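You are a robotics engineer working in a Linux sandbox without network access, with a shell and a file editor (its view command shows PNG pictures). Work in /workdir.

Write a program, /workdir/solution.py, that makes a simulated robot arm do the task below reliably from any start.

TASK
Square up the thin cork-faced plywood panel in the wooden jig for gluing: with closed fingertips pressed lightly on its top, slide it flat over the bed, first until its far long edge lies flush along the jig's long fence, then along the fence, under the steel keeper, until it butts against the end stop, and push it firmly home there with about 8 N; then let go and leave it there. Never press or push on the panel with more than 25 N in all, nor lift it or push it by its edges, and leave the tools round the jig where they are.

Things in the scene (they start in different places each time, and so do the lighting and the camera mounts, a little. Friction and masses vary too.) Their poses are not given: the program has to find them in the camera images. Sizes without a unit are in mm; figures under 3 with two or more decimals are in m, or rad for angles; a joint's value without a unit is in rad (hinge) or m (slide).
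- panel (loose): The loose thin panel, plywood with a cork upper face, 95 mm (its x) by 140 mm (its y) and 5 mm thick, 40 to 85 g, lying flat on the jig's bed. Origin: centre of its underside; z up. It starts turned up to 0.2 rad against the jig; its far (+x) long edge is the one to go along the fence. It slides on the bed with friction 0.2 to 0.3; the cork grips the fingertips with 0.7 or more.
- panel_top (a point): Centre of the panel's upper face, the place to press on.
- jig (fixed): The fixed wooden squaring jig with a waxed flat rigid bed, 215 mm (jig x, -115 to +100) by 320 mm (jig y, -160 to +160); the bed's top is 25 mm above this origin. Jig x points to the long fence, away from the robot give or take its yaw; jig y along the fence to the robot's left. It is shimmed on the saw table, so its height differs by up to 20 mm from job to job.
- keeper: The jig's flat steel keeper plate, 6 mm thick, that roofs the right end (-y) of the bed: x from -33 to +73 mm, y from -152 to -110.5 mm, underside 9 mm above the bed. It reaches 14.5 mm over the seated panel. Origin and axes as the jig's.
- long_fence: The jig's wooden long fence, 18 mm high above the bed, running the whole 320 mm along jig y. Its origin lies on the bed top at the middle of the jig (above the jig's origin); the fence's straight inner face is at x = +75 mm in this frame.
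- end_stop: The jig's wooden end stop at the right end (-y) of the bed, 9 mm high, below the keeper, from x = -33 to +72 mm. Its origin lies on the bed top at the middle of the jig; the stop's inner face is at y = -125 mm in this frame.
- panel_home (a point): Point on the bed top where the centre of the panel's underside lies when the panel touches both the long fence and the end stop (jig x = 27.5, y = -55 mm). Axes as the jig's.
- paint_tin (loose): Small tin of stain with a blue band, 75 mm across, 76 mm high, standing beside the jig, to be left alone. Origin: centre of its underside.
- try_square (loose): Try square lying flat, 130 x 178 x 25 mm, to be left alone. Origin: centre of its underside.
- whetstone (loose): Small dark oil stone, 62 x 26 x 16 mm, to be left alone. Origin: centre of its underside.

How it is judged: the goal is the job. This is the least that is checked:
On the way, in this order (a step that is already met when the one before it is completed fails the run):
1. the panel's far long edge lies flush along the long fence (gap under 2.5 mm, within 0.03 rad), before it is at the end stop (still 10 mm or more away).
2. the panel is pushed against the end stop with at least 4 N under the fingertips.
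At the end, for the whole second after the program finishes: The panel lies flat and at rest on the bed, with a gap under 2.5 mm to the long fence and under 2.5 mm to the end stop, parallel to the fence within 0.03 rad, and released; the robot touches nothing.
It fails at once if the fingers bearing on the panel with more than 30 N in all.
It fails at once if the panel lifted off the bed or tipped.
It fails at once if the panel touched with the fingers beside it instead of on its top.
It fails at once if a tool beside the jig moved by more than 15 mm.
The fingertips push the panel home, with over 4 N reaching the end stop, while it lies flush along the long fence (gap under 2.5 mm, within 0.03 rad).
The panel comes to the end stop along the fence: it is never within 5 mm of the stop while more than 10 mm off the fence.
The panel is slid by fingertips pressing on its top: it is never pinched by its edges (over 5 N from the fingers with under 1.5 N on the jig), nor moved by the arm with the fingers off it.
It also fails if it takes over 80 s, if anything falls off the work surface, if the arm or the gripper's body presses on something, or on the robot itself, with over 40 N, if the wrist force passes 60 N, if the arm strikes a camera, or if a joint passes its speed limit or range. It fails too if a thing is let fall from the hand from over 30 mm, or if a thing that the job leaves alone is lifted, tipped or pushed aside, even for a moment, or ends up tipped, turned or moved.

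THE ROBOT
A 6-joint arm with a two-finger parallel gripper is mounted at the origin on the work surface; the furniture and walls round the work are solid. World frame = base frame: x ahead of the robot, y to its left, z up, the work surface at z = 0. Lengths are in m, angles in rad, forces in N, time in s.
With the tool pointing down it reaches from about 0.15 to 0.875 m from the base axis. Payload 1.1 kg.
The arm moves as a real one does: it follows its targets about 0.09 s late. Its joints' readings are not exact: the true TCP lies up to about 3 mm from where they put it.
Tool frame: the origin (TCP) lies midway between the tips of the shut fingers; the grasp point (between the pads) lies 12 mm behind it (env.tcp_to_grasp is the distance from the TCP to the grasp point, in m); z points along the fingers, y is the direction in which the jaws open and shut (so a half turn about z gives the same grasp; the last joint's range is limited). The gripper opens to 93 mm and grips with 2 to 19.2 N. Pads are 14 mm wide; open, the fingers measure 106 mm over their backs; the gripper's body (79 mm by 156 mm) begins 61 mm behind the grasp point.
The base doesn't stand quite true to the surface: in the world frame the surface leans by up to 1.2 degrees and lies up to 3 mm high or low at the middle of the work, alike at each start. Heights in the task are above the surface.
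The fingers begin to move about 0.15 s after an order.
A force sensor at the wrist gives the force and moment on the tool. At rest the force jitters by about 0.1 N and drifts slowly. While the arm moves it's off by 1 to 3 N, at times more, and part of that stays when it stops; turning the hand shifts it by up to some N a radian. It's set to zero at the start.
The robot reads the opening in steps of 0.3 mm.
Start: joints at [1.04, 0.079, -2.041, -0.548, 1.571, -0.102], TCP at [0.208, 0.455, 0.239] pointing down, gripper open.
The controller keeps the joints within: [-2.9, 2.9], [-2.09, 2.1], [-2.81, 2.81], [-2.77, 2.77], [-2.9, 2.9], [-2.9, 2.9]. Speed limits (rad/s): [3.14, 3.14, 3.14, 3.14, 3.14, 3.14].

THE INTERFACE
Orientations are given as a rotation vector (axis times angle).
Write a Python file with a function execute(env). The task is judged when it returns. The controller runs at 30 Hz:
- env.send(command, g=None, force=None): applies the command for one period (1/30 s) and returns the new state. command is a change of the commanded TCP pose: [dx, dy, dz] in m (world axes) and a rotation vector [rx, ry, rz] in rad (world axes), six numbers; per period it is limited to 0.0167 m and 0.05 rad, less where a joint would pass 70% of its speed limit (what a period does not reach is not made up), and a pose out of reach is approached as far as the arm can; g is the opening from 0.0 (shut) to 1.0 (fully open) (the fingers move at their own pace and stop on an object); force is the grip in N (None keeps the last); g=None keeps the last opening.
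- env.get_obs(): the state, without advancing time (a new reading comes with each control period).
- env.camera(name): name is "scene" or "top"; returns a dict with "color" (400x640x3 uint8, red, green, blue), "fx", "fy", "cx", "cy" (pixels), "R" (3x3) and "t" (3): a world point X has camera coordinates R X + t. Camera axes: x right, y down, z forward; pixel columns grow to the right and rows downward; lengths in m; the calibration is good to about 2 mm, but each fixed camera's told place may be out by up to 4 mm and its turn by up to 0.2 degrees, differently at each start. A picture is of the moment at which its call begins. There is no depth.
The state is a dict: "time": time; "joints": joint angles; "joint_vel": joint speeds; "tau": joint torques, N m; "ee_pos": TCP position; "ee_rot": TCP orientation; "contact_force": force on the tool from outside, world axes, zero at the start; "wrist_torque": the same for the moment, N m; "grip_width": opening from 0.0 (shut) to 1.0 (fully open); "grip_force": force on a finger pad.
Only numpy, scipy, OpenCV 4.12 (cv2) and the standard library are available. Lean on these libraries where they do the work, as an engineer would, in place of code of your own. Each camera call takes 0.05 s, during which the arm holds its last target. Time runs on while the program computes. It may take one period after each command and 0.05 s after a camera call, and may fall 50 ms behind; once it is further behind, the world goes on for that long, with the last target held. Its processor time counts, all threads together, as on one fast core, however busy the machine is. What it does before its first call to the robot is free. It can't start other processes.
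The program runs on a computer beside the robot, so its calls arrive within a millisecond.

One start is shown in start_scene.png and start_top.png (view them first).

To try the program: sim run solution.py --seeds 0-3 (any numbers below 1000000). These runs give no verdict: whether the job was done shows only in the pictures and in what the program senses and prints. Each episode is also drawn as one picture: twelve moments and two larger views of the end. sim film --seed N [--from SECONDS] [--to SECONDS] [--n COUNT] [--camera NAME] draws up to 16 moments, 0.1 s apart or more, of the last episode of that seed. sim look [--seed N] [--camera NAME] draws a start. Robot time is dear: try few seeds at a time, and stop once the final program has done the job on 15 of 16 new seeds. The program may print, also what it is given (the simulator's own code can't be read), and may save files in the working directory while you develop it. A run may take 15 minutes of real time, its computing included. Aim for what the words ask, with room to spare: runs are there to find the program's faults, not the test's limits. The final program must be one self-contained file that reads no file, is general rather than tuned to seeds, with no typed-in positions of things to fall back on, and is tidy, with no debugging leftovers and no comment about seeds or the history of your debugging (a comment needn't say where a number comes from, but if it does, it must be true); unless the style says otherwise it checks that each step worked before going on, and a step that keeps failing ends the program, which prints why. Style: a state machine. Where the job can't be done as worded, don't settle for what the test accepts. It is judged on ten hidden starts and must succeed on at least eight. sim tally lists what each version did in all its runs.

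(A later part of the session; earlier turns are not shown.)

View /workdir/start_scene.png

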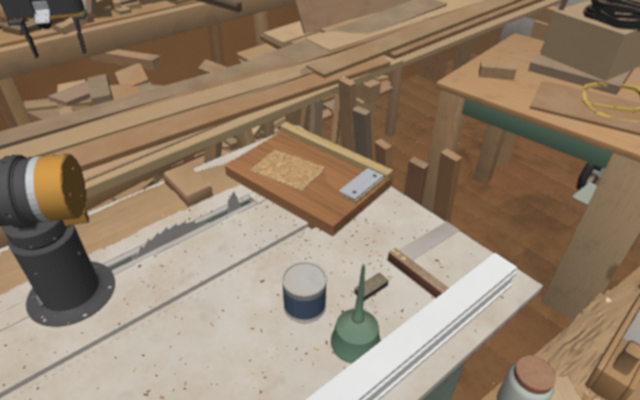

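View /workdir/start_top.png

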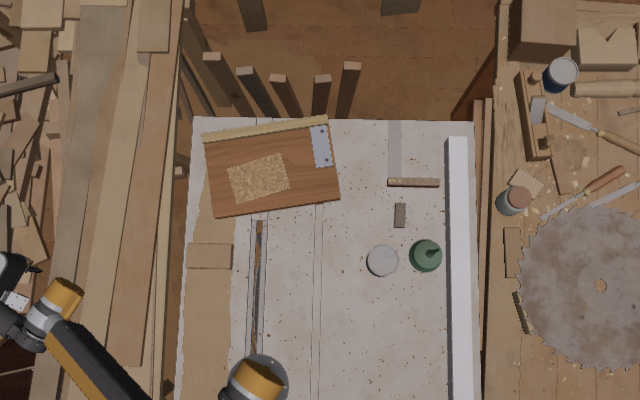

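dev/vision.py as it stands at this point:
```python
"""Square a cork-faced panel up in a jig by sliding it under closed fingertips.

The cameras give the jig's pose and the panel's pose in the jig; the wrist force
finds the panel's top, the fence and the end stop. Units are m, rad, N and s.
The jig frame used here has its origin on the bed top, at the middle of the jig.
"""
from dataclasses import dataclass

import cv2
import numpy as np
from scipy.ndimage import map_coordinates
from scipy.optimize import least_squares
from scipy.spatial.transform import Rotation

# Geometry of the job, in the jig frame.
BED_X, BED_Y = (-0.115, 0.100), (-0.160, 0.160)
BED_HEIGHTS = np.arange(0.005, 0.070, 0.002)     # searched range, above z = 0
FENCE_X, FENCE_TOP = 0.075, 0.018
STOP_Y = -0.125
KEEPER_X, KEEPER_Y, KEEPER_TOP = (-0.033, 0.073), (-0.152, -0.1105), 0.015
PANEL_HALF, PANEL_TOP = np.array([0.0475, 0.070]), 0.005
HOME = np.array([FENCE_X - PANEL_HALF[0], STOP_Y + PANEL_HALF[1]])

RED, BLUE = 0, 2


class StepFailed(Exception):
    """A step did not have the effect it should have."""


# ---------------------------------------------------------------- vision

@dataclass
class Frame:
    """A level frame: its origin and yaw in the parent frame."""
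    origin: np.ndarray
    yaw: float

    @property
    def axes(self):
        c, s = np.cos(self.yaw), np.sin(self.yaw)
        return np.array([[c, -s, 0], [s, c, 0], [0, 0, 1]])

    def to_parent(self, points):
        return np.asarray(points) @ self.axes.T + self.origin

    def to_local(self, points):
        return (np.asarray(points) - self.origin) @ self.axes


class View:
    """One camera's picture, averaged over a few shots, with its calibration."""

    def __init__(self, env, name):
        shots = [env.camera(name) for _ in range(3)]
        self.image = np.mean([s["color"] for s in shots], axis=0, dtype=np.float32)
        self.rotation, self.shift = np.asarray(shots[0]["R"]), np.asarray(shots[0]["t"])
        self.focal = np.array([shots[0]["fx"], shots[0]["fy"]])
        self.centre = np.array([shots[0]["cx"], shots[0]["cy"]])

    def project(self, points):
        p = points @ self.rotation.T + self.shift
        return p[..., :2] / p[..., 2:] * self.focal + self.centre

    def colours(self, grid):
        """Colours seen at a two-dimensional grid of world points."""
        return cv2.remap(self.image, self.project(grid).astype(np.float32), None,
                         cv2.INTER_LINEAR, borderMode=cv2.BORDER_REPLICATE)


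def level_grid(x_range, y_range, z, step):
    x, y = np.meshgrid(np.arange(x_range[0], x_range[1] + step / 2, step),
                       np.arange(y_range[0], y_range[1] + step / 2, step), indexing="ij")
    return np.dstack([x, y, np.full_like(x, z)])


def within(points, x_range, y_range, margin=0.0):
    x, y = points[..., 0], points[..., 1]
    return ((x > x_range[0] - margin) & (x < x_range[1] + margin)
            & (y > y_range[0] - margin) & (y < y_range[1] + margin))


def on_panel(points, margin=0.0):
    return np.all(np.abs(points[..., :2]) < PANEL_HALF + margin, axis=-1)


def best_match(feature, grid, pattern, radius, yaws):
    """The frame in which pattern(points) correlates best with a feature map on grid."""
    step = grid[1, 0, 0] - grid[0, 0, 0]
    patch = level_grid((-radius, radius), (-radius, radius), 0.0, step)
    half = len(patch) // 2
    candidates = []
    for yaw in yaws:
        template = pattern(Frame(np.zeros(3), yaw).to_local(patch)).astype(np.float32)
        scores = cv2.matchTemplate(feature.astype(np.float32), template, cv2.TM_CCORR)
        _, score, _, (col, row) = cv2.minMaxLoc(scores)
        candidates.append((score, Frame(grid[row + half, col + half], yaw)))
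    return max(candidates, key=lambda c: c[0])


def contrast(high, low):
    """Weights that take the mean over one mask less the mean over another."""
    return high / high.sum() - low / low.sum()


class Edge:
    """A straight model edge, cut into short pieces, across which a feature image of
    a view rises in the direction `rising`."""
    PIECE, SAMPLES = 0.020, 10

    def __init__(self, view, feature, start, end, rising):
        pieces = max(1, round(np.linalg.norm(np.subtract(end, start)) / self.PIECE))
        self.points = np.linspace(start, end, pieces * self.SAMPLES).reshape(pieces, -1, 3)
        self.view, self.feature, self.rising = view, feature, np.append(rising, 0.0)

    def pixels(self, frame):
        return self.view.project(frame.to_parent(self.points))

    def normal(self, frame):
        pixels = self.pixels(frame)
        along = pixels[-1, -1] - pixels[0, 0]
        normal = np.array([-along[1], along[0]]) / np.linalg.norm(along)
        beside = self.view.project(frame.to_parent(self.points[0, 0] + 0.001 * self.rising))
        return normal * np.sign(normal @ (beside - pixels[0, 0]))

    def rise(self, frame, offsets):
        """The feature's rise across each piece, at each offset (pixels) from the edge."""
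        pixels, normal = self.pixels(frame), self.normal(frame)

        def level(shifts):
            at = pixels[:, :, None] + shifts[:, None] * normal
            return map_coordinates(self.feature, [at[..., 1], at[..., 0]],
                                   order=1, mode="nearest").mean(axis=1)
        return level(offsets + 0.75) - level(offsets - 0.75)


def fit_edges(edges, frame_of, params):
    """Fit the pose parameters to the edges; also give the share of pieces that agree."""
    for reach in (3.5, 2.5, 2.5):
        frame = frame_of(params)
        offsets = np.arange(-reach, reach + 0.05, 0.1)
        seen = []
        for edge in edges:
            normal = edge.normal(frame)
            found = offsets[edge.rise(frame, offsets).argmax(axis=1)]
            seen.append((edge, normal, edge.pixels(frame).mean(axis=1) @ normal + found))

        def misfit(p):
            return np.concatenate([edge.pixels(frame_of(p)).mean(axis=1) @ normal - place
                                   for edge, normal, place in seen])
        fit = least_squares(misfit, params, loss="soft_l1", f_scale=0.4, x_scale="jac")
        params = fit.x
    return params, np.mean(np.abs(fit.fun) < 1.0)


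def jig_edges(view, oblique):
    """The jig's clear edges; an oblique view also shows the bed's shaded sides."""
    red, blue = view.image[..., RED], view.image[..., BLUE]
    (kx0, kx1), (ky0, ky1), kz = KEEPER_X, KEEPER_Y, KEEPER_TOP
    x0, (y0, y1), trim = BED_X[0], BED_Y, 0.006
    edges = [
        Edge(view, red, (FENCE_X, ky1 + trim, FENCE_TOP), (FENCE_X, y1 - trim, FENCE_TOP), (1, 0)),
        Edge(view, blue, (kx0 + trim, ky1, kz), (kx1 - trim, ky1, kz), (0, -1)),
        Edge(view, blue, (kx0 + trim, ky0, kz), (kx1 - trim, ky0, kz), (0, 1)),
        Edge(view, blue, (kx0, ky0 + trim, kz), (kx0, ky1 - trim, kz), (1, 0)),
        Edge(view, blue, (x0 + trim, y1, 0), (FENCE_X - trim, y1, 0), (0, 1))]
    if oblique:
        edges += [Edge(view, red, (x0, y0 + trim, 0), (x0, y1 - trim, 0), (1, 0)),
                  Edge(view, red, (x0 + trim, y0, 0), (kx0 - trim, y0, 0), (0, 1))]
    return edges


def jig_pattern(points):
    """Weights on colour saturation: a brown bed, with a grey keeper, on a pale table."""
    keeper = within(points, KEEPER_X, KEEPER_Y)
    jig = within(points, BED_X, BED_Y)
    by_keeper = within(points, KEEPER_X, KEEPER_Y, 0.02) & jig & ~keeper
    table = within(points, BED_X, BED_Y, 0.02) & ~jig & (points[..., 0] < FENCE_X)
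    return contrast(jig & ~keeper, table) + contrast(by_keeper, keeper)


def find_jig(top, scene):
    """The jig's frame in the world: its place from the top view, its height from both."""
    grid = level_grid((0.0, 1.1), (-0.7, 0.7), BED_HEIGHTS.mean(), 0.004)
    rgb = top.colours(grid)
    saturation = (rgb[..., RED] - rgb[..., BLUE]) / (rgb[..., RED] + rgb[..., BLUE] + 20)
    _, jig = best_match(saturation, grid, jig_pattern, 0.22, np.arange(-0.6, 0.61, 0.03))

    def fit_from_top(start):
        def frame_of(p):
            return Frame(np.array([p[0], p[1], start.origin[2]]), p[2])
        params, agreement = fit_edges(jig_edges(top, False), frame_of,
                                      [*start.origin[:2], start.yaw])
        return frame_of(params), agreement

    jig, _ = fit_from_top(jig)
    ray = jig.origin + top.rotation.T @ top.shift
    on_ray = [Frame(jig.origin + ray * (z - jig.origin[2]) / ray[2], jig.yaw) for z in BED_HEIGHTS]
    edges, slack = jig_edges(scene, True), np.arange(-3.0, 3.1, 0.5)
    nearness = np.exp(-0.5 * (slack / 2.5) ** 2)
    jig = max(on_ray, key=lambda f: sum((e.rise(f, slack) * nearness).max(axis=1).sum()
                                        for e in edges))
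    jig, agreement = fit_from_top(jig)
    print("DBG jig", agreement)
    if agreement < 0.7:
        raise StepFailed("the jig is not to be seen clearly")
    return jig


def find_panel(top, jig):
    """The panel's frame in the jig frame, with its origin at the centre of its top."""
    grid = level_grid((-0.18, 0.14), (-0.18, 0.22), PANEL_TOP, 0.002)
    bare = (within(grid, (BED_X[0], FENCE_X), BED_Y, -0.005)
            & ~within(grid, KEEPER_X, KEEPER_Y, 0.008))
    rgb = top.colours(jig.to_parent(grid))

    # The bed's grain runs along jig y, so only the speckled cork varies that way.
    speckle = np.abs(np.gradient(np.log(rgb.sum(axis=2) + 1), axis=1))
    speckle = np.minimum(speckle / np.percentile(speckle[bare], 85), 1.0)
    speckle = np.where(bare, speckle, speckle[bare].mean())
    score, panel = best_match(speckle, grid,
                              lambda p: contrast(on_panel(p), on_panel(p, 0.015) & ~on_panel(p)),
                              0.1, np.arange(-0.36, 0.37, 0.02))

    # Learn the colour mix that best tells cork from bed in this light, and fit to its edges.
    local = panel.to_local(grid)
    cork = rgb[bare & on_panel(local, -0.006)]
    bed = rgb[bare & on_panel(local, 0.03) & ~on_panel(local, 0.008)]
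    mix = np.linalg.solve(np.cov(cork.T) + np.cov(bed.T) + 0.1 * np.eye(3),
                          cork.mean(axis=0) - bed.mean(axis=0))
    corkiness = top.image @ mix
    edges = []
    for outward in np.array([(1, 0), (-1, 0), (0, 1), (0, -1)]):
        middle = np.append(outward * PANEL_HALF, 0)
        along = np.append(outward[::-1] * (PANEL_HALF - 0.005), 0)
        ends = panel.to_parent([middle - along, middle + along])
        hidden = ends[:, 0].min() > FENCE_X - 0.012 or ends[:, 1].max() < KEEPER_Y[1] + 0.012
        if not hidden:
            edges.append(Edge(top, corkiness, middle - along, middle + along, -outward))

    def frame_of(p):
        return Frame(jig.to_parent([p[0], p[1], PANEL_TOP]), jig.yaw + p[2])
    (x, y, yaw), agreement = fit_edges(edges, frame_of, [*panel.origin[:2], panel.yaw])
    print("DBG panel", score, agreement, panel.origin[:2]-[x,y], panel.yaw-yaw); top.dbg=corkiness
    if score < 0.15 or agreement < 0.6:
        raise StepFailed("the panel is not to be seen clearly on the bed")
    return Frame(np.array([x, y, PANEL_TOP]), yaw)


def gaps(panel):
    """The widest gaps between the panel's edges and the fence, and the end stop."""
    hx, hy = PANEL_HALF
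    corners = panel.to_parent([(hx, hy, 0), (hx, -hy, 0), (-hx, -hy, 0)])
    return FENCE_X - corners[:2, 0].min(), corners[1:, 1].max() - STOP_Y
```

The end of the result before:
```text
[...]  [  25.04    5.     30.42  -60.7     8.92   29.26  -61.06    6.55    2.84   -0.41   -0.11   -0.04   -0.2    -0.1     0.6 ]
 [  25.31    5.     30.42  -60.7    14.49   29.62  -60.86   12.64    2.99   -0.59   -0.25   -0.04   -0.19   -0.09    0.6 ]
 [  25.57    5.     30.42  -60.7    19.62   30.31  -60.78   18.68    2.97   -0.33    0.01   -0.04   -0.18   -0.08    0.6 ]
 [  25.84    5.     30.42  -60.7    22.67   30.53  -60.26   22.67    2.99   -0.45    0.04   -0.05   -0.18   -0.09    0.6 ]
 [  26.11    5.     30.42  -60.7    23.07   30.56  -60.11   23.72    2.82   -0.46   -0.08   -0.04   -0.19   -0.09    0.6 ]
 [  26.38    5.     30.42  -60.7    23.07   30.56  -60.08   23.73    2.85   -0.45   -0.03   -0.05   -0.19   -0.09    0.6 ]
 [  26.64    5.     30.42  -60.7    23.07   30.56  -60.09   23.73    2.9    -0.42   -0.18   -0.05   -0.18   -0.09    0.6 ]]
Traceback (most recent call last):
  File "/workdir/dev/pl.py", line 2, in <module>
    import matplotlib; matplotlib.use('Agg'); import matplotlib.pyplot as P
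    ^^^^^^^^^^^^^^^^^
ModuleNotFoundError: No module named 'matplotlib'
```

```bash
cd /workdir/dev; python3 -c "
import pickle,numpy as np
np.set_printoptions(precision=2,suppress=True,linewidth=200,threshold=99999)
L=pickle.load(open('log.pkl','rb'));L[:,2:8]*=1000;L[:,8:14]-=L[(L[:,0]>8)&(L[:,0]<9),8:14].mean(0)
for a,b in((9.05,9.5),(15.85,16.8),(23.7,24.3)): print(L[(L[:,0]>a)&(L[:,0]<b),:14])"
```

View /workdir/dev/pics/film_9_5.png

```text
[[  9.07   1.   -26.89  46.7    4.2  -26.83  47.21   5.27  -0.06  -0.18   0.14  -0.    -0.01   0.  ]
 [  9.11   1.   -26.89  46.7    4.   -26.82  47.21   5.07  -0.16   0.17   0.19   0.     0.    -0.  ]
 [  9.14   1.   -26.89  46.7    3.8  -26.82  47.21   4.87  -0.02  -0.11   0.31  -0.     0.    -0.01]
 [  9.18   1.   -26.89  46.7    3.6  -26.76  47.22   4.75  -0.7    0.01   1.98  -0.01   0.12  -0.  ]
 [  9.21   1.   -26.89  46.7    3.4  -26.65  47.24   4.7   -0.84  -0.08   2.9   -0.03   0.15  -0.  ]
 [  9.24   1.   -26.89  46.7    3.2  -26.55  47.25   4.68  -1.14  -0.2    3.96  -0.03   0.2   -0.01]
 [  9.28   1.   -26.89  46.7    3.   -26.47  47.27   4.64  -1.29  -0.31   4.8   -0.03   0.25  -0.01]
 [  9.31   1.   -26.89  46.7    3.   -26.36  47.29   4.61  -1.72  -0.21   5.98  -0.03   0.3   -0.01]
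 [  9.34   1.   -26.89  46.7    3.   -26.3   47.3    4.57  -1.77  -0.22   6.69  -0.04   0.32   0.01]
 [  9.38   1.   -26.89  46.7    3.   -26.27  47.3    4.55  -1.67  -0.2    6.71  -0.06   0.34  -0.01]
 [  9.41   1.   -26.89  46.7    3.   -26.24  47.3    4.57  -1.79  -0.4    6.58  -0.04   0.32  -0.  ]
 [  9.44   1.   -26.89  46.7    3.   -26.25  47.31   4.57  -1.85  -0.32   6.67  -0.05   0.33  -0.  ]
 [  9.47   1.   -26.89  46.7    3.   -26.25  47.31   4.57  -1.89  -0.39   6.59  -0.04   0.34   0.  ]]
[[ 15.88   3.    25.11  46.7    1.66  25.2   48.81   4.21  -2.45   0.18   7.63   0.02   0.41   0.01]
 [ 15.91   3.    25.51  46.7    1.65  25.56  48.81   4.19  -3.59  -0.06   8.41  -0.01   0.55   0.02]
 [ 15.94   3.    25.91  46.7    1.65  25.92  48.79   4.18  -3.62  -0.11   8.4   -0.01   0.58   0.03]
 [ 15.97   3.    26.31  46.7    1.66  26.29  48.79   4.18  -3.61  -0.32   8.71  -0.03   0.59   0.03]
 [ 16.01   3.    26.71  46.7    1.66  26.65  48.79   4.17  -3.69  -0.26   8.55  -0.03   0.61   0.03]
 [ 16.04   3.    27.11  46.7    1.67  27.03  48.78   4.17  -3.85  -0.09   8.65  -0.05   0.62   0.03]
 [ 16.07   3.    27.51  46.7    1.67  27.41  48.78   4.17  -3.85  -0.29   8.82  -0.06   0.65   0.04]
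 [ 16.11   3.    27.91  46.7    1.68  27.75  48.78   4.15  -6.19  -0.53  10.93  -0.09   1.12   0.04]
 [ 16.14   3.    28.31  46.7    1.71  27.84  48.78   4.06  -9.07  -0.81  13.76  -0.15   1.56   0.04]
 [ 16.18   3.    28.71  46.7    1.77  27.9   48.79   4.02 -11.01  -1.29  14.96  -0.22   1.92   0.03]
 [ 16.21   3.    29.11  46.7    1.83  27.95  48.79   3.98 -12.49  -1.53  16.38  -0.25   2.23   0.03]
 [ 16.24   3.    29.51  46.7    1.92  28.    48.8    3.95 -14.26  -1.7   17.63  -0.3    2.56   0.04]
 [ 16.27   3.    29.91  46.7    2.01  28.06  48.81   3.93 -15.77  -1.95  18.85  -0.34   2.83   0.03]
 [ 16.31   3.    30.31  46.7    2.12  28.11  48.82   3.9  -17.59  -2.11  20.24  -0.38   3.16   0.03]
 [ 16.34   3.    30.71  46.7    2.24  28.16  48.83   3.87 -19.34  -2.39  21.49  -0.42   3.47   0.03]
 [ 16.38   3.    31.11  46.7    2.38  28.21  48.83   3.85 -20.57  -2.45  22.2   -0.47   3.66   0.02]
 [ 16.41   3.    31.51  46.7    2.52  28.27  48.84   3.83 -22.16  -2.85  23.39  -0.49   3.97   0.02]
 [ 16.44   3.    31.91  46.7    2.67  28.32  48.85   3.81 -23.61  -2.92  24.23  -0.53   4.25   0.02]
 [ 16.48   3.    32.31  46.7    2.83  28.35  48.86   3.79 -24.81  -3.15  25.22  -0.57   4.5    0.03]
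 [ 16.51   3.    32.71  46.7    3.    29.23  48.94   3.98  -4.56   0.36   6.22   0.01   0.75   0.03]
 [ 16.54   3.    33.11  46.7    2.98  30.5   49.03   4.18  -6.57   0.12   7.22   0.01   1.22   0.  ]
 [ 16.57   3.    33.11  46.7    2.98  31.09  49.06   4.09 -11.7   -0.19  12.52  -0.09   2.16   0.01]
 [ 16.61   3.    33.11  46.7    2.98  31.25  49.07   4.02 -13.43  -0.66  14.59  -0.12   2.42   0.02]
 [ 16.64   3.    33.11  46.7    2.98  31.29  49.08   3.99 -13.26  -0.38  14.33  -0.12   2.37   0.01]
 [ 16.68   3.    33.11  46.7    2.98  31.3   49.08   4.01 -13.25  -0.46  13.94  -0.12   2.36   0.01]
 [ 16.71   3.    33.11  46.7    2.98  31.3   49.09   4.01 -13.08  -0.33  14.1   -0.11   2.34   0.02]
 [ 16.74   3.    33.11  46.7    2.98  31.31  49.08   4.01 -13.14  -0.29  14.02  -0.11   2.35   0.02]
 [ 16.77   3.    33.11  46.7    2.98  31.3   49.08   4.01 -13.16  -0.38  13.96  -0.11   2.35   0.01]]
[[ 23.71   4.    30.37 -55.3    3.09  31.31 -52.44   4.75  -2.46   3.     8.03   0.54   0.32   0.02]
 [ 23.74   4.    30.37 -55.9    3.09  31.31 -53.05   4.75  -2.32   2.92   8.01   0.53   0.31   0.02]
 [ 23.77   4.    30.37 -56.5    3.09  31.32 -53.26   4.76  -2.11   4.85   8.18   0.87   0.31   0.03]
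 [ 23.81   4.    30.37 -57.1    3.09  31.31 -53.31   4.76  -1.7    5.89   7.93   1.09   0.27   0.02]
 [ 23.84   4.    30.37 -57.7    3.09  31.31 -53.36   4.76  -1.67   6.95   8.02   1.27   0.25   0.04]
 [ 23.88   4.    30.38 -58.3    3.09  31.31 -53.46   4.77  -1.52   7.91   8.03   1.41   0.23   0.03]
 [ 23.91   4.    30.38 -58.9    3.09  31.34 -53.76   4.78  -1.06   7.3    7.69   1.32   0.12   0.04]
 [ 23.94   4.    30.39 -59.5    3.08  31.37 -54.21   4.79  -0.98   7.42   7.5    1.36   0.11   0.02]
 [ 23.98   4.    30.4  -60.1    3.08  31.42 -54.77   4.79  -0.84   7.07   7.31   1.3    0.07   0.03]
 [ 24.01   4.    30.42 -60.7    3.07  31.46 -55.35   4.8   -0.96   7.22   7.51   1.32   0.08   0.03]
 [ 24.04   4.    30.42 -60.7    3.07  31.49 -55.93   4.8   -0.67   7.45   7.76   1.34   0.07   0.04]
 [ 24.07   4.    30.42 -60.7    3.07  31.52 -56.47   4.8   -0.77   6.99   7.42   1.31   0.08   0.03]
 [ 24.11   4.    30.42 -60.7    3.07  31.54 -56.77   4.8   -0.6    7.1    7.42   1.35   0.08   0.04]
 [ 24.14   4.    30.42 -60.7    3.07  31.55 -56.94   4.8   -0.68   6.7    7.4    1.27   0.08   0.04]
 [ 24.18   4.    30.42 -60.7    3.07  31.55 -56.99   4.8   -0.94   7.     7.64   1.28   0.08   0.04]
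 [ 24.21   4.    30.42 -60.7    3.07  31.55 -57.01   4.8   -0.68   6.77   7.48   1.25   0.08   0.05]
 [ 24.24   4.    30.42 -60.7    3.07  31.56 -57.02   4.8   -0.66   6.63   7.5    1.24   0.07   0.03]
 [ 24.27   4.    30.42 -60.7    3.07  31.56 -57.02   4.81  -0.88   6.63   7.51   1.23   0.09   0.04]]
```

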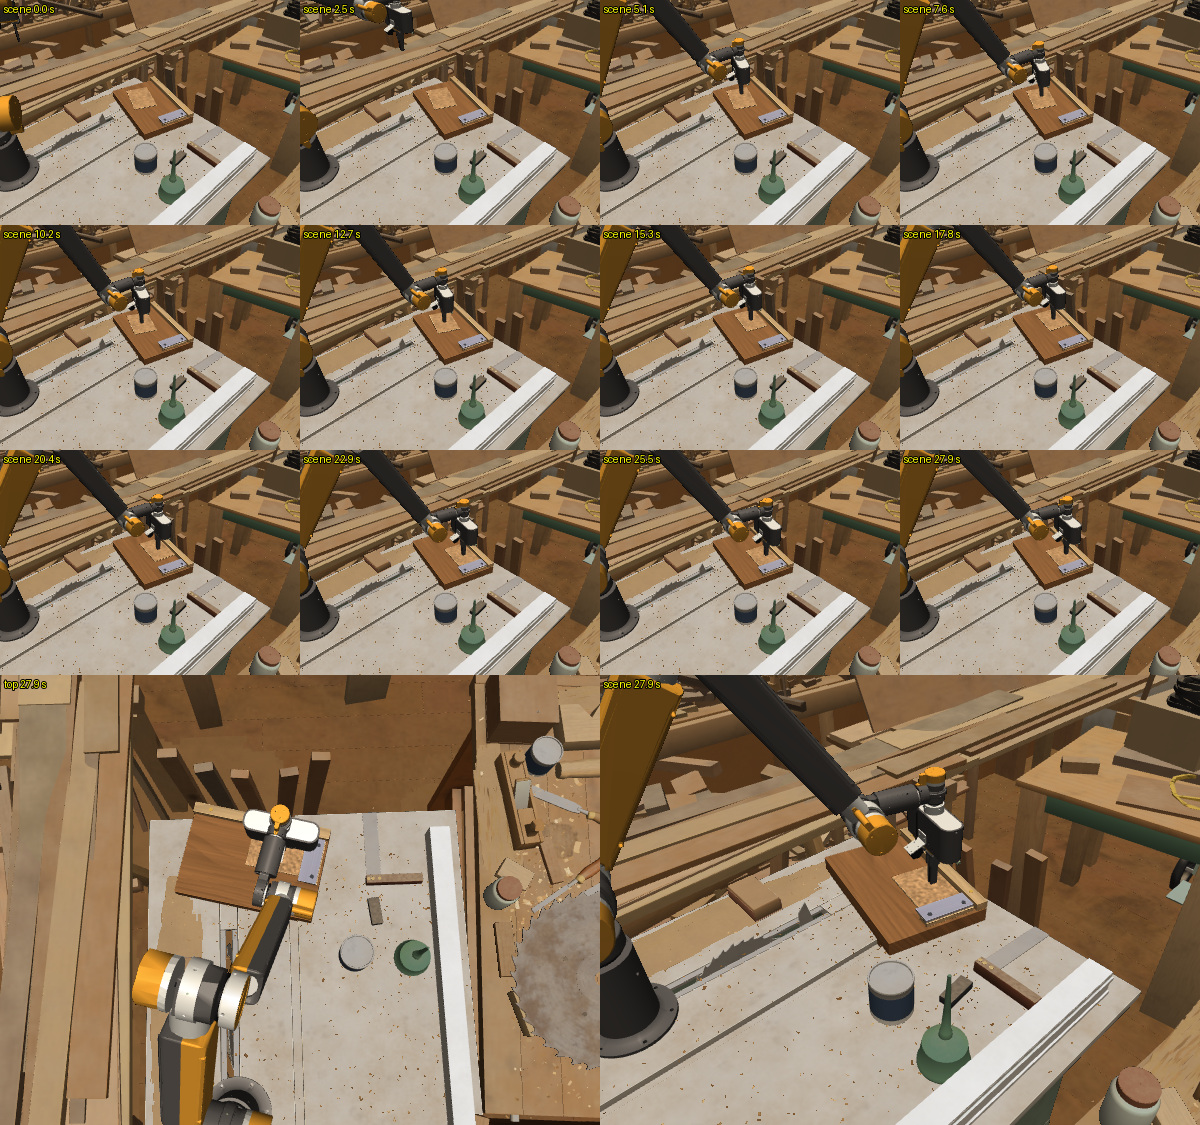

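```bash
cd /workdir/dev; python3 - <<'E'
s=open('vision.py').read()
s=''.join(l for l in s.splitlines(True) if 'DBG' not in l)
s=s.replace('''RED, BLUE = 0, 2
''','''BED_FRICTION = (0.2, 0.3)

# Forces of the fingertips on the panel.
TOUCH_FORCE = 1.5
SLIDE_PRESS = 8.0           # down, while sliding
HOME_PRESS = 16.5           # down, so that the cork can carry the push home
FENCE_PUSH = 2.0            # sideways, to keep the panel on the fence
HOME_PUSH = 8.0             # on the end stop, over and above the bed's friction
FORCE_LIMIT = 24.0          # in all; beyond it the step is broken off
BLOCKED_RATIO = 0.56        # push over press: more than the bed holds, less than the cork

# Motion. Contact vectors are (towards the fence, towards the end stop, down).
PERIOD = 1 / 30
CONTACT_AXES = np.diag([1.0, -1.0, -1.0])
TO_FENCE, TO_STOP, DOWN = 0, 1, 2
TRAVEL_SPEED, TURN_SPEED = 0.20, 0.7
SLIDE_SPEED, TOUCH_SPEED, CREEP_SPEED = 0.018, 0.007, 0.003
HOVER = 0.020
ARRIVAL_TOLERANCE = (0.003, 0.005)      # felt against seen place of the fence, of the stop
# Metres per period for each newton of error. The arm's give couples a push
# towards the fence with the press, which the off-diagonal terms offset.
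FORCE_GAIN = 1e-5 * np.array([[3.3, 0.0, -2.0], [0.0, 5.0, 0.0], [-2.0, 0.0, 3.0]])

# Acceptance and retries.
GAP_LIMIT, SKEW_LIMIT = 0.0025, 0.03
MAX_FAILURES = 3
LAST_RETRY_TIME = 45.0

RED, BLUE = 0, 2
''').replace("HOME = np.array([FENCE_X - PANEL_HALF[0], STOP_Y + PANEL_HALF[1]])\n\n","HOME = np.array([FENCE_X - PANEL_HALF[0], STOP_Y + PANEL_HALF[1], PANEL_TOP])\n").replace("from dataclasses import dataclass\n","from dataclasses import dataclass\nfrom enum import Enum, auto\n")
s+='''
# ---------------------------------------------------------------- arm

class Hand:
    """The shut gripper: free moves in the world, force control in the contact axes."""

    def __init__(self, env):
        self.env = env
        self.obs = env.get_obs()
        self.target = np.array(self.obs["ee_pos"])
        self.attitude = Rotation.from_rotvec(self.obs["ee_rot"])
        self.axes = CONTACT_AXES
        self.bias = np.zeros(3)
        self.force = np.zeros(3)        # of the fingertips on the panel, lightly smoothed

    @property
    def position(self):
        return np.asarray(self.obs["ee_pos"]) @ self.axes

    def send(self, shift=(0.0, 0.0, 0.0), turn=(0.0, 0.0, 0.0)):
        self.obs = self.env.send(np.concatenate([shift, turn]), g=0.0, force=19.2)
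        self.target = self.target + shift
        self.attitude = Rotation.from_rotvec(turn) * self.attitude
        reading = (self.bias - self.obs["contact_force"]) @ self.axes
        self.force = self.force + 0.5 * (reading - self.force)

    def move(self, position, attitude=None):
        """Move smoothly through free space and check the arrival."""
        shift = position - self.target
        turn = np.zeros(3) if attitude is None else (attitude * self.attitude.inv()).as_rotvec()
        duration = 0.4 + max(np.linalg.norm(shift) / TRAVEL_SPEED,
                             np.linalg.norm(turn) / TURN_SPEED)
        for share in np.diff(-0.5 * np.cos(np.linspace(0, np.pi, round(duration / PERIOD)))):
            self.send(share * shift, share * turn)
        for _ in range(round(1.0 / PERIOD)):
            if np.linalg.norm(self.obs["ee_pos"] - position) < 0.004:
                return
            self.send()
        raise StepFailed("the arm did not arrive where it was sent")

    def tare(self, axes):
        """Come to rest, zero the force, and work in the given contact axes from now on."""
        readings = []
        for _ in range(20):
            self.send()
            readings.append(self.obs["contact_force"])
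        self.axes, self.bias, self.force = axes, np.mean(readings[8:], axis=0), np.zeros(3)

    def comply(self, goal, axis=None, speed=0.0, yaw=0.0, limit=FORCE_LIMIT):
        """One period of force control; along `axis`, if given, move at `speed` instead."""
        error = np.asarray(goal) - self.force
        if axis is not None:
            error[axis] = 0.0
        shift = np.clip(FORCE_GAIN @ error, -SLIDE_SPEED * PERIOD, SLIDE_SPEED * PERIOD)
        if axis is not None:
            shift[axis] = speed * PERIOD
        self.send(self.axes @ shift, (0.0, 0.0, yaw))
        if np.linalg.norm(self.force) > limit:
            raise StepFailed(f"the force on the panel passed {limit:.0f} N")

    def ramp(self, start, goal, duration, limit=FORCE_LIMIT):
        for force in np.linspace(start, goal, round(duration / PERIOD)):
            self.comply(force, limit=limit)


def slide_speed(elapsed, remaining):
    """Start gently, and creep over the last millimetres before an expected contact."""
    return np.clip(min(0.04 * elapsed, 2.0 * (remaining - 0.002)), CREEP_SPEED, SLIDE_SPEED)


# ---------------------------------------------------------------- state machine

class State(Enum):
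    LOOK = auto()
    APPROACH = auto()
    TOUCH = auto()
    SLIDE_TO_FENCE = auto()
    SLIDE_TO_STOP = auto()
    PUSH_HOME = auto()
    RELEASE = auto()
    INSPECT = auto()
    RECOVER = auto()
    DONE = auto()
    FAILED = auto()


class Job:
    """Each state is a method that returns the next state or raises StepFailed."""

    def __init__(self, env):
        self.env = env
        self.hand = Hand(env)
        self.park = self.hand.target, self.hand.attitude    # leaves both views of the jig clear
        self.jig = None
        self.panel = None
        self.seat = None        # where the hand will be, in contact axes, with the panel home
        self.friction = np.mean(BED_FRICTION)
        self.touching = False
        self.failures = []

    def run(self):
        handlers = {
            State.LOOK: self.look, State.APPROACH: self.approach, State.TOUCH: self.touch,
            State.SLIDE_TO_FENCE: self.slide_to_fence, State.SLIDE_TO_STOP: self.slide_to_stop,
            State.PUSH_HOME: self.push_home, State.RELEASE: self.release,
            State.INSPECT: self.inspect, State.RECOVER: self.recover}
        state = State.LOOK
        while state in handlers:
            try:
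                state = handlers[state]()
            except StepFailed as failure:
                self.failures.append(f"{state.name}: {failure}")
                self.report(f"step failed, {self.failures[-1]}")
                state = State.FAILED if state is State.RECOVER else State.RECOVER
        if state is State.FAILED:
            self.report("giving up after " + "; ".join(self.failures))
        else:
            self.report("done")

    def report(self, message):
        print(f"{self.env.get_obs()['time']:5.1f} s  {message}")

    def remaining(self, axis):
        return (self.seat - self.hand.position)[axis]

    def look(self):
        top = View(self.env, "top")
        self.jig = find_jig(top, View(self.env, "scene"))
        self.panel = find_panel(top, self.jig)
        self.report_panel()
        return State.APPROACH

    def approach(self):
        hover = self.jig.to_parent(self.panel.origin) + (0, 0, HOVER)
        attitude = Rotation.from_euler("xz", [np.pi, self.jig.yaw + self.panel.yaw])
        self.hand.move(np.append(hover[:2], self.park[0][2]), attitude)
        self.hand.move(hover)
        self.hand.tare(self.jig.axes @ CONTACT_AXES)
        return State.TOUCH

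    def touch(self):
        hand = self.hand
        for _ in range(round(2 * HOVER / TOUCH_SPEED / PERIOD)):
            hand.send((0.0, 0.0, -TOUCH_SPEED * PERIOD))
            if hand.force[DOWN] > TOUCH_FORCE:
                break
        else:
            raise StepFailed("the panel was not felt under the fingertips")
        self.touching = True
        self.seat = hand.position + (HOME - self.panel.origin) @ CONTACT_AXES
        for _ in range(round(2.0 / PERIOD)):
            hand.comply((0.0, 0.0, SLIDE_PRESS), TO_FENCE)
            if hand.force[DOWN] > 0.85 * SLIDE_PRESS:
                return State.SLIDE_TO_FENCE
        raise StepFailed("the press on the panel did not build up")

    def slide_to_fence(self):
        """Turn the panel parallel on the way; the fence then takes out any skew left."""
        hand, tolerance = self.hand, ARRIVAL_TOLERANCE[TO_FENCE]
        skew = self.panel.yaw
        turn_per_metre = abs(skew) / max(0.7 * self.remaining(TO_FENCE), 0.005)
        for elapsed in np.arange(0.0, 12.0, PERIOD):
            remaining = self.remaining(TO_FENCE)
            if remaining < tolerance and hand.force[TO_FENCE] > BLOCKED_RATIO * hand.force[DOWN]:
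                break
            if hand.force[TO_FENCE] > SLIDE_PRESS:
                raise StepFailed("the panel jammed short of the fence")
            if remaining < -2 * tolerance:
                raise StepFailed("the fence was not felt where it was seen")
            speed = slide_speed(elapsed, remaining)
            turn = np.sign(skew) * min(abs(skew), turn_per_metre * speed * PERIOD)
            skew -= turn
            hand.comply((0.0, hand.force[TO_STOP], SLIDE_PRESS), TO_FENCE, speed, -turn)
        else:
            raise StepFailed("the panel did not reach the fence in time")
        squaring = (BLOCKED_RATIO * SLIDE_PRESS, 0.0, SLIDE_PRESS)
        hand.ramp(squaring, squaring, 0.6)
        remaining = self.remaining(TO_FENCE)
        self.report(f"on the fence, {1000 * remaining:+.1f} mm from where it was seen")
        hand.ramp(squaring, (FENCE_PUSH, 0.0, SLIDE_PRESS), 0.6)
        return State.SLIDE_TO_STOP

    def slide_to_stop(self):
        """Follow the fence, learning the friction, until the push rises above it."""
        hand, tolerance = self.hand, ARRIVAL_TOLERANCE[TO_STOP]
        drag, drags = BED_FRICTION[1], []
        for elapsed in np.arange(0.0, 14.0, PERIOD):
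            remaining = self.remaining(TO_STOP)
            load = max(hand.force[DOWN] + hand.force[TO_FENCE], TOUCH_FORCE)
            if remaining < tolerance and hand.force[TO_STOP] > drag * load + TOUCH_FORCE:
                break
            if remaining < -tolerance:
                raise StepFailed("the end stop was not felt where it was seen")
            if elapsed > 1.0 and remaining > tolerance:
                drags.append(hand.force[TO_STOP] / load)
                drag = np.median(drags[-60:])
            hand.comply((FENCE_PUSH, 0.0, SLIDE_PRESS), TO_STOP, slide_speed(elapsed, remaining))
        else:
            raise StepFailed("the panel did not reach the end stop in time")
        self.friction = np.clip(drag, *BED_FRICTION)
        self.report(f"on the end stop, {1000 * remaining:+.1f} mm from where it was seen, "
                    f"friction {drag:.2f}")
        return State.PUSH_HOME

    def push_home(self):
        """Raise press and push together and hold them, unless the fingertips start to slip."""
        hand = self.hand
        goal = np.array([FENCE_PUSH, HOME_PUSH + self.friction * HOME_PRESS, HOME_PRESS])
        start, butted = hand.force, hand.position[TO_STOP]
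        on_stop, held, peak = [], 0.0, 0.0
        for elapsed in np.arange(0.0, 3.5, PERIOD):
            share = np.clip(np.array([elapsed, elapsed - 0.4, elapsed]) / 1.5, 0.0, 1.0)
            hand.comply(start + share * (goal - start))
            on_stop.append(hand.force[TO_STOP] - self.friction * hand.force[DOWN])
            held = max(held, np.mean(on_stop[-10:]))
            peak = max(peak, np.linalg.norm(hand.force))
            if hand.position[TO_STOP] - butted > 0.004:
                self.report("the fingertips slipped on the cork")
                break
        if held < 0.7 * HOME_PUSH:
            raise StepFailed(f"only {held:.1f} N reached the end stop")
        self.report(f"pushed home with {held:.1f} N above friction, {peak:.1f} N in all")
        return State.RELEASE

    def release(self):
        self.withdraw()
        return State.INSPECT

    def inspect(self):
        self.panel = find_panel(View(self.env, "top"), self.jig)
        self.report_panel()
        if max(gaps(self.panel)) > GAP_LIMIT or abs(self.panel.yaw) > SKEW_LIMIT:
            raise StepFailed("the panel is not seated in the corner")
        return State.DONE

    def recover(self):
        self.withdraw()
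        if len(self.failures) >= MAX_FAILURES:
            return State.FAILED
        if self.hand.obs["time"] > LAST_RETRY_TIME:
            raise StepFailed("no time is left for another try")
        return State.LOOK

    def withdraw(self):
        """Ease off, still leaning into the corner so as not to drag the panel back, and park."""
        hand = self.hand
        if self.touching:
            lean = np.array([0.25, 0.2, 1.0])
            hand.ramp(hand.force, 5.0 * lean, 1.2, limit=np.inf)
            hand.ramp(5.0 * lean, np.zeros(3), 1.5, limit=np.inf)
            for _ in range(round(0.7 / PERIOD)):
                hand.comply(np.zeros(3), DOWN, -TOUCH_SPEED, limit=np.inf)
            self.touching = False
        hand.move(np.append(hand.target[:2], self.park[0][2]))
        hand.move(*self.park)

    def report_panel(self):
        to_fence, to_stop = gaps(self.panel)
        self.report(f"panel seen {1000 * to_fence:.1f} mm from the fence, {1000 * to_stop:.1f} mm "
                    f"from the end stop, turned {self.panel.yaw:+.3f} rad")


def execute(env):
    Job(env).run()
'''
open('../solution.py','w').write(s)
E
cat > wrap.txt <<'E'

def execute(env):
    import pickle
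    L=[];C=[]
    class W:
        def get_obs(s): return env.get_obs()
        def camera(s,n):
            c=env.camera(n); C.append(c); return c
        def send(s,*a,**k):
            o=env.send(*a,**k); h=job.hand
            L.append(np.r_[o['time'],h.target@h.axes*1e3,o['ee_pos']@h.axes*1e3,(h.bias-o['contact_force'])@h.axes,o['wrist_torque']@h.axes]); return o
    job=Job(W()); job.run(); k=int(abs(C[0]['t'][0]*1e7))%100000
    print(k,job.jig,'touch z err',-job.seat[2]-job.jig.origin[2]-.005)
    pickle.dump((np.array(L),C),open(f'/workdir/dev/run_{k}.pkl','wb'))
E
cat ../solution.py wrap.txt > logged.py; sim run logged.py --seeds 5-6
cat > show.py <<'E'
import pickle,numpy as np,sys
np.set_printoptions(precision=2,suppress=True,linewidth=200,threshold=99999)
L=pickle.load(open(f'run_{sys.argv[1]}.pkl','rb'))[0]; a,b,n=map(float,sys.argv[2:])
print(L[(L[:,0]>a)&(L[:,0]<b)][::int(n)])
E
python3 show.py 63506 7 29 6
```

```text
seed 5: ran (35.73 s, 0.24 s of it while the program computed)
  peaks (forces smoothed over 0.04 s; joint_speed as a share of its limit): {'wrist_N': 21.29, 'joint_speed': 0.21}
  printed:
      0.5 s  panel seen 67.8 mm from the fence, 111.4 mm from the end stop, turned -0.181 rad
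     14.4 s  on the fence, +0.0 mm from where it was seen
     22.2 s  on the end stop, +0.9 mm from where it was seen, friction 0.29
     25.7 s  pushed home with 8.0 N above friction, 21.0 N in all
     34.4 s  panel seen 1.2 mm from the fence, 0.9 mm from the end stop, turned +0.001 rad
     34.4 s  done
    40878 Frame(origin=array([ 0.55826932, -0.04968015,  0.029     ]), yaw=np.float64(-0.2510210464832816)) touch z err -0.0003156513041521888
seed 6: ran (62.68 s, 0.36 s of it while the program computed)
  peaks (forces smoothed over 0.04 s; joint_speed as a share of its limit): {'wrist_N': 22.0, 'joint_speed': 0.22}
  printed:
      0.5 s  panel seen 50.4 mm from the fence, 115.5 mm from the end stop, turned +0.070 rad
     14.9 s  on the fence, +0.1 mm from where it was seen
     23.5 s  on the end stop, +0.0 mm from where it was seen, friction 0.30
     27.0 s  pushed home with 7.6 N above friction, 22.1 N in all
     35.7 s  panel seen 1.2 mm from the fence, 19.9 mm from the end stop, turned -0.001 rad
     35.7 s  step failed, INSPECT: the panel is not seated in the corner
     36.9 s  panel seen 2.3 mm from the fence, 21.4 mm from the end stop, turned -0.015 rad
     47.9 s  on the fence, +0.6 mm from where it was seen
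     52.9 s  step failed, SLIDE_TO_STOP: the end stop was not felt where it was seen
     61.4 s  step failed, RECOVER: no time is left for another try
     61.4 s  giving up after INSPECT: the panel is not seated in the corner; SLIDE_TO_STOP: the end stop was not felt where it was seen; RECOVER: no time is left for another try
    63506 Frame(origin=array([ 0.52816024, -0.06397959,  0.039     ]), yaw=np.float64(0.27941880896409726)) touch z err -0.00829097829916604
seed 5 drawn, picture: /workdir/dev/pics/film_11_5.png
seed 6 drawn, picture: /workdir/dev/pics/film_11_6.png
2 run
[[  7.03 472.04 150.45 -53.5  472.5  150.06 -54.64  -0.06   0.01   0.04  -0.07   0.02  -0.07]
 [  7.22 472.04 150.45 -52.1  472.5  150.06 -53.23  -0.06  -0.07   0.01  -0.08   0.02  -0.07]
 [  7.42 472.04 150.45 -50.7  472.5  150.06 -51.84  -0.29   0.15   0.26  -0.07   0.04  -0.07]
 [  7.62 472.04 150.45 -49.3  472.5  150.06 -50.43  -0.36  -0.2    0.12  -0.07   0.03  -0.08]
 [  7.83 472.04 150.45 -47.9  472.5  150.06 -49.04  -0.28  -0.17   0.18  -0.07   0.03  -0.07]
 [  8.03 472.04 150.45 -46.5  472.49 150.05 -47.63  -0.16  -0.11   0.25  -0.07   0.03  -0.08]
 [  8.22 472.04 150.45 -45.1  472.49 150.06 -46.23  -0.25  -0.05   0.16  -0.08   0.03  -0.08]
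 [  8.43 472.04 150.45 -43.7  472.49 150.06 -44.83  -0.19   0.28   0.2   -0.06   0.02  -0.07]
 [  8.62 472.04 150.45 -42.3  472.49 150.06 -43.43  -0.16  -0.08   0.26  -0.06   0.03  -0.08]
 [  8.82 472.04 150.45 -40.9  472.5  150.05 -42.03  -0.2    0.08   0.16  -0.08   0.03  -0.06]
 [  9.03 472.04 150.45 -39.5  472.5  150.06 -40.64  -0.46   0.05   0.4   -0.07   0.03  -0.08]
 [  9.22 472.04 150.45 -38.1  472.49 150.06 -39.23  -0.16  -0.32   0.08  -0.08   0.03  -0.07]
 [  9.43 472.04 150.45 -36.7  472.49 150.04 -37.82  -0.34  -0.43  -0.05  -0.07   0.03  -0.09]
 [  9.62 472.04 150.45 -35.3  472.47 150.05 -36.42  -0.28  -0.35   0.2   -0.07   0.03  -0.08]
 [  9.82 472.04 150.45 -34.03 472.93 150.24 -35.77   1.52   0.41   6.55   0.06  -0.29  -0.08]
 [ 10.03 472.34 150.4  -33.73 473.18 150.35 -35.69   2.14   0.69   9.09   0.1   -0.4   -0.08]
 [ 10.22 473.81 150.4  -33.84 474.08 150.47 -35.72   2.27  -0.09   8.04  -0.03  -0.38  -0.08]
 [ 10.43 476.86 150.4  -33.8  476.7  150.57 -35.7    2.4   -0.1    7.34  -0.07  -0.38  -0.08]
 [ 10.62 480.46 150.4  -33.71 480.33 150.61 -35.66   2.11  -0.21   7.87  -0.07  -0.37  -0.08]
 [ 10.82 484.06 150.4  -33.67 483.95 150.62 -35.64   2.19  -0.27   7.55  -0.07  -0.37  -0.08]
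 [ 11.03 487.66 150.4  -33.64 487.57 150.62 -35.61   2.59   0.13   8.08  -0.07  -0.38  -0.08]
 [ 11.22 491.26 150.4  -33.61 491.16 150.61 -35.58   1.97  -0.34   7.68  -0.07  -0.38  -0.1 ]
 [ 11.43 494.86 150.4  -33.55 494.77 150.61 -35.55   2.46  -0.12   7.69  -0.08  -0.38  -0.1 ]
 [ 11.62 498.46 150.4  -33.53 498.38 150.62 -35.52   1.85  -0.42   7.52  -0.08  -0.36  -0.1 ]
 [ 11.82 502.06 150.4  -33.48 501.99 150.62 -35.49   1.88  -0.53   7.83  -0.08  -0.38  -0.1 ]
 [ 12.03 505.66 150.4  -33.43 505.59 150.62 -35.46   2.16  -0.17   7.6   -0.07  -0.38  -0.08]
 [ 12.22 509.16 150.4  -33.37 509.19 150.64 -35.44   2.23  -0.26   7.69  -0.08  -0.37  -0.09]
 [ 12.43 511.58 150.4  -33.33 511.97 150.65 -35.4    2.37  -0.33   8.    -0.09  -0.38  -0.09]
 [ 12.62 513.01 150.4  -33.32 513.6  150.65 -35.39   1.91  -0.71   7.85  -0.09  -0.39  -0.1 ]
 [ 12.82 513.86 150.4  -33.29 514.58 150.64 -35.38   2.11  -0.41   7.82  -0.07  -0.38  -0.08]
 [ 13.03 514.46 150.4  -33.26 515.24 150.65 -35.38   2.09  -0.47   7.67  -0.07  -0.38  -0.09]
 [ 13.22 515.06 150.4  -33.21 515.86 150.67 -35.36   2.18  -0.56   7.76  -0.07  -0.39  -0.08]
 [ 13.43 515.66 150.4  -33.17 516.48 150.68 -35.36   2.2   -0.5    7.89  -0.08  -0.4   -0.09]
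 [ 13.62 516.26 150.4  -33.14 517.1  150.68 -35.35   2.25  -0.47   7.97  -0.08  -0.4   -0.09]
 [ 13.82 516.86 150.4  -33.17 517.52 150.69 -35.32   3.35  -0.35   9.13  -0.03  -0.61  -0.08]
 [ 14.03 517.46 150.4  -33.35 517.85 150.65 -35.31   4.29  -0.15   9.34  -0.    -0.78  -0.08]
 [ 14.22 518.06 150.4  -33.63 517.91 150.65 -35.27   6.04   0.05  10.54   0.03  -1.09  -0.08]
 [ 14.43 518.23 150.37 -33.96 517.94 150.66 -35.25   6.84   0.18  11.43   0.03  -1.21  -0.09]
 [ 14.62 518.21 150.32 -34.31 517.94 150.65 -35.25   6.72   0.08  11.77   0.01  -1.2   -0.08]
 [ 14.82 518.26 150.3  -34.77 517.93 150.65 -35.23   6.83  -0.02  12.51   0.    -1.22  -0.07]
 [ 15.03 518.32 150.35 -35.19 517.89 150.62 -35.31   4.83  -0.66   9.39  -0.12  -0.86  -0.08]
 [ 15.22 518.25 150.54 -35.3  517.86 150.62 -35.33   4.11  -0.76   8.6   -0.15  -0.77  -0.08]
 [ 15.43 518.02 150.79 -35.23 517.87 150.62 -35.34   4.21  -0.83   8.61  -0.16  -0.77  -0.09]
 [ 15.62 517.66 151.31 -35.07 517.86 150.62 -35.34   4.32  -0.84   8.69  -0.15  -0.76  -0.08]
 [ 15.82 517.31 153.04 -34.93 517.86 150.73 -35.32   3.95   2.37   9.12   0.43  -0.73  -0.09]
 [ 16.02 517.1  156.29 -34.87 517.7  152.99 -35.53  -0.25   0.45   2.58   0.07   0.02  -0.08]
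 [ 16.23 516.89 159.89 -34.28 517.7  157.72 -35.49   0.72   1.05   4.46   0.19  -0.07  -0.08]
 [ 16.43 516.75 163.49 -33.85 517.74 161.64 -35.4    1.41   2.53   7.18   0.43  -0.31  -0.09]
 [ 16.62 516.75 167.09 -33.78 517.75 165.19 -35.38   1.97   2.46   7.61   0.5   -0.37  -0.09]
 [ 16.82 516.74 170.69 -33.75 517.74 168.77 -35.39   2.22   3.12   8.27   0.5   -0.42  -0.08]
 [ 17.02 516.74 174.29 -33.78 517.72 172.37 -35.39   2.6    2.49   7.83   0.5   -0.42  -0.09]
 [ 17.23 516.69 177.89 -33.77 517.71 176.   -35.4    2.39   2.96   7.98   0.49  -0.4   -0.08]
 [ 17.43 516.62 181.49 -33.72 517.7  179.62 -35.41   2.03   3.3    7.94   0.5   -0.38  -0.07]
 [ 17.62 516.62 185.09 -33.71 517.7  183.24 -35.42   2.24   3.3    7.75   0.51  -0.4   -0.08]
 [ 17.82 516.59 188.69 -33.69 517.68 186.83 -35.42   2.15   3.01   8.24   0.53  -0.41  -0.09]
 [ 18.02 516.6  192.29 -33.73 517.67 190.44 -35.42   2.32   3.04   7.98   0.52  -0.4   -0.07]
 [ 18.23 516.59 195.89 -33.73 517.66 194.05 -35.43   2.25   2.95   7.91   0.5   -0.39  -0.08]
 [ 18.43 516.56 199.49 -33.73 517.65 197.67 -35.45   1.97   3.21   8.2    0.51  -0.38  -0.08]
 [ 18.62 516.57 203.09 -33.76 517.63 201.29 -35.45   1.88   2.88   8.04   0.5   -0.39  -0.07]
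 [ 18.82 516.6  206.69 -33.8  517.63 204.88 -35.47   2.22   3.15   8.04   0.51  -0.4   -0.08]
 [ 19.02 516.56 210.29 -33.78 517.61 208.49 -35.47   2.22   3.16   8.19   0.49  -0.39  -0.08]
 [ 19.23 516.52 213.89 -33.77 517.6  212.12 -35.48   2.15   3.05   7.73   0.49  -0.36  -0.08]
 [ 19.43 516.51 217.49 -33.77 517.58 215.73 -35.49   1.95   2.78   8.38   0.5   -0.38  -0.09]
 [ 19.62 516.55 221.09 -33.81 517.58 219.33 -35.5    1.84   2.87   8.36   0.49  -0.4   -0.08]
 [ 19.82 516.59 224.69 -33.88 517.57 222.91 -35.51   1.93   2.75   7.99   0.48  -0.4   -0.09]
 [ 20.02 516.59 228.29 -33.88 517.57 226.52 -35.51   2.19   3.24   8.35   0.5   -0.42  -0.08]
 [ 20.23 516.6  231.89 -33.9  517.56 230.12 -35.52   2.21   2.99   8.21   0.49  -0.41  -0.07]
 [ 20.43 516.56 235.49 -33.89 517.54 233.74 -35.53   2.12   3.18   8.32   0.49  -0.39  -0.07]
 [ 20.62 516.53 239.09 -33.89 517.52 237.36 -35.54   2.32   2.77   7.94   0.47  -0.39  -0.08]
 [ 20.82 516.5  242.69 -33.88 517.51 240.97 -35.55   2.18   2.82   8.26   0.47  -0.39  -0.07]
 [ 21.02 516.48 246.29 -33.86 517.5  244.6  -35.55   2.27   2.84   7.82   0.49  -0.37  -0.08]
 [ 21.23 516.44 249.89 -33.84 517.49 248.21 -35.56   1.73   3.06   7.68   0.48  -0.37  -0.09]
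 [ 21.43 516.44 253.49 -33.82 517.49 251.81 -35.57   2.09   3.13   8.25   0.49  -0.4   -0.07]
 [ 21.62 516.48 256.44 -33.88 517.49 255.05 -35.58   2.16   2.9    8.14   0.49  -0.4   -0.09]
 [ 21.82 516.48 258.23 -33.9  517.47 257.12 -35.58   1.74   3.02   7.94   0.48  -0.39  -0.08]
 [ 22.02 516.5  259.28 -33.92 517.47 258.31 -35.59   2.16   3.     7.97   0.49  -0.4   -0.09]
 [ 22.23 516.46 259.94 -33.88 517.47 259.03 -35.58   2.13   3.     7.95   0.48  -0.4   -0.08]
 [ 22.43 516.42 260.54 -33.86 517.46 259.64 -35.59   2.01   2.99   7.8    0.49  -0.38  -0.08]
 [ 22.62 516.38 261.14 -33.82 517.46 260.26 -35.59   2.14   3.12   7.78   0.49  -0.37  -0.08]
 [ 22.82 516.34 261.74 -33.78 517.45 260.88 -35.59   2.02   3.21   7.93   0.49  -0.37  -0.08]
 [ 23.02 516.32 262.34 -33.75 517.45 261.49 -35.59   2.18   3.1    8.03   0.5   -0.37  -0.07]
 [ 23.23 516.32 262.94 -33.75 517.46 262.   -35.58   2.23   3.78   8.89   0.64  -0.4   -0.07]
 [ 23.43 516.34 263.54 -33.85 517.47 262.05 -35.55   2.94   4.98   9.36   0.85  -0.51  -0.08]
 [ 23.62 516.35 263.93 -33.95 517.48 262.09 -35.53   3.12   5.73   9.8    1.01  -0.55  -0.08]
 [ 23.82 516.26 263.82 -33.85 517.48 262.09 -35.54   3.04   5.71   9.98   1.01  -0.55  -0.08]
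 [ 24.02 516.04 263.71 -33.56 517.48 262.09 -35.54   2.97   5.77   9.73   1.01  -0.55  -0.07]
 [ 24.23 515.66 263.74 -33.16 517.54 262.12 -35.47   5.31   7.07  12.24   1.26  -0.94  -0.08]
 [ 24.43 515.1  263.78 -32.73 517.52 262.14 -35.46   4.39   7.42  12.63   1.31  -0.78  -0.09]
 [ 24.62 514.57 263.98 -32.29 517.51 262.16 -35.44   3.97   8.15  13.79   1.45  -0.72  -0.09]
 [ 24.82 514.1  264.26 -31.9  517.51 262.18 -35.4    3.98   9.04  15.08   1.61  -0.69  -0.08]
 [ 25.02 513.67 264.58 -31.57 517.5  262.21 -35.37   3.72   9.89  16.02   1.77  -0.67  -0.1 ]
 [ 25.23 513.31 264.92 -31.32 517.49 262.24 -35.35   3.52  10.8   17.15   1.93  -0.65  -0.11]
 [ 25.43 513.07 265.28 -31.24 517.49 262.25 -35.35   3.31  11.78  17.46   2.07  -0.61  -0.1 ]
 [ 25.62 512.92 265.63 -31.25 517.48 262.28 -35.34   3.19  12.33  17.56   2.2   -0.57  -0.11]
 [ 25.82 512.81 265.8  -31.3  517.48 262.29 -35.34   2.96  12.53  17.44   2.26  -0.54  -0.1 ]
 [ 26.02 512.74 265.88 -31.37 517.48 262.31 -35.34   2.88  12.69  17.58   2.26  -0.51  -0.11]
 [ 26.23 512.7  265.93 -31.46 517.48 262.31 -35.34   2.83  12.83  17.5    2.28  -0.51  -0.12]
 [ 26.43 512.65 265.95 -31.54 517.47 262.32 -35.34   2.39  12.67  17.63   2.26  -0.44  -0.11]
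 [ 26.62 512.67 265.99 -31.67 517.47 262.32 -35.34   2.5   12.79  17.86   2.27  -0.44  -0.11]
 [ 26.82 512.71 266.03 -31.82 517.47 262.33 -35.34   2.48  12.8   17.64   2.27  -0.45  -0.11]
 [ 27.02 512.75 266.05 -31.98 517.47 262.32 -35.34   2.36  12.61  17.71   2.25  -0.41  -0.11]
 [ 27.23 512.84 265.91 -32.12 517.45 262.31 -35.32   2.2   12.48  17.82   2.24  -0.38  -0.11]
 [ 27.43 513.22 265.22 -32.68 517.42 262.3  -35.33   0.66  11.61  16.58   2.07  -0.1   -0.1 ]
 [ 27.62 513.97 264.3  -33.5  517.33 262.21 -35.45  -1.94   8.33  12.37   1.46   0.35  -0.11]
 [ 27.82 514.88 263.68 -34.22 517.33 262.15 -35.52  -1.49   6.54  10.22   1.15   0.28  -0.08]
 [ 28.02 515.68 263.03 -34.87 517.33 262.1  -35.58  -1.62   4.65   8.04   0.81   0.25  -0.08]
 [ 28.23 516.43 262.32 -35.51 517.32 262.01 -35.66  -1.54   2.7    5.74   0.46   0.26  -0.08]
 [ 28.43 517.07 261.83 -35.99 517.24 261.93 -35.74  -1.92   1.19   3.34   0.15   0.31  -0.08]
 [ 28.62 517.49 261.8  -36.16 516.85 261.81 -35.83  -0.62  -0.63   1.33  -0.13   0.11  -0.08]
 [ 28.82 517.51 262.14 -35.94 516.97 261.75 -35.89  -0.03  -0.45   0.32  -0.1   -0.01  -0.09]]
```

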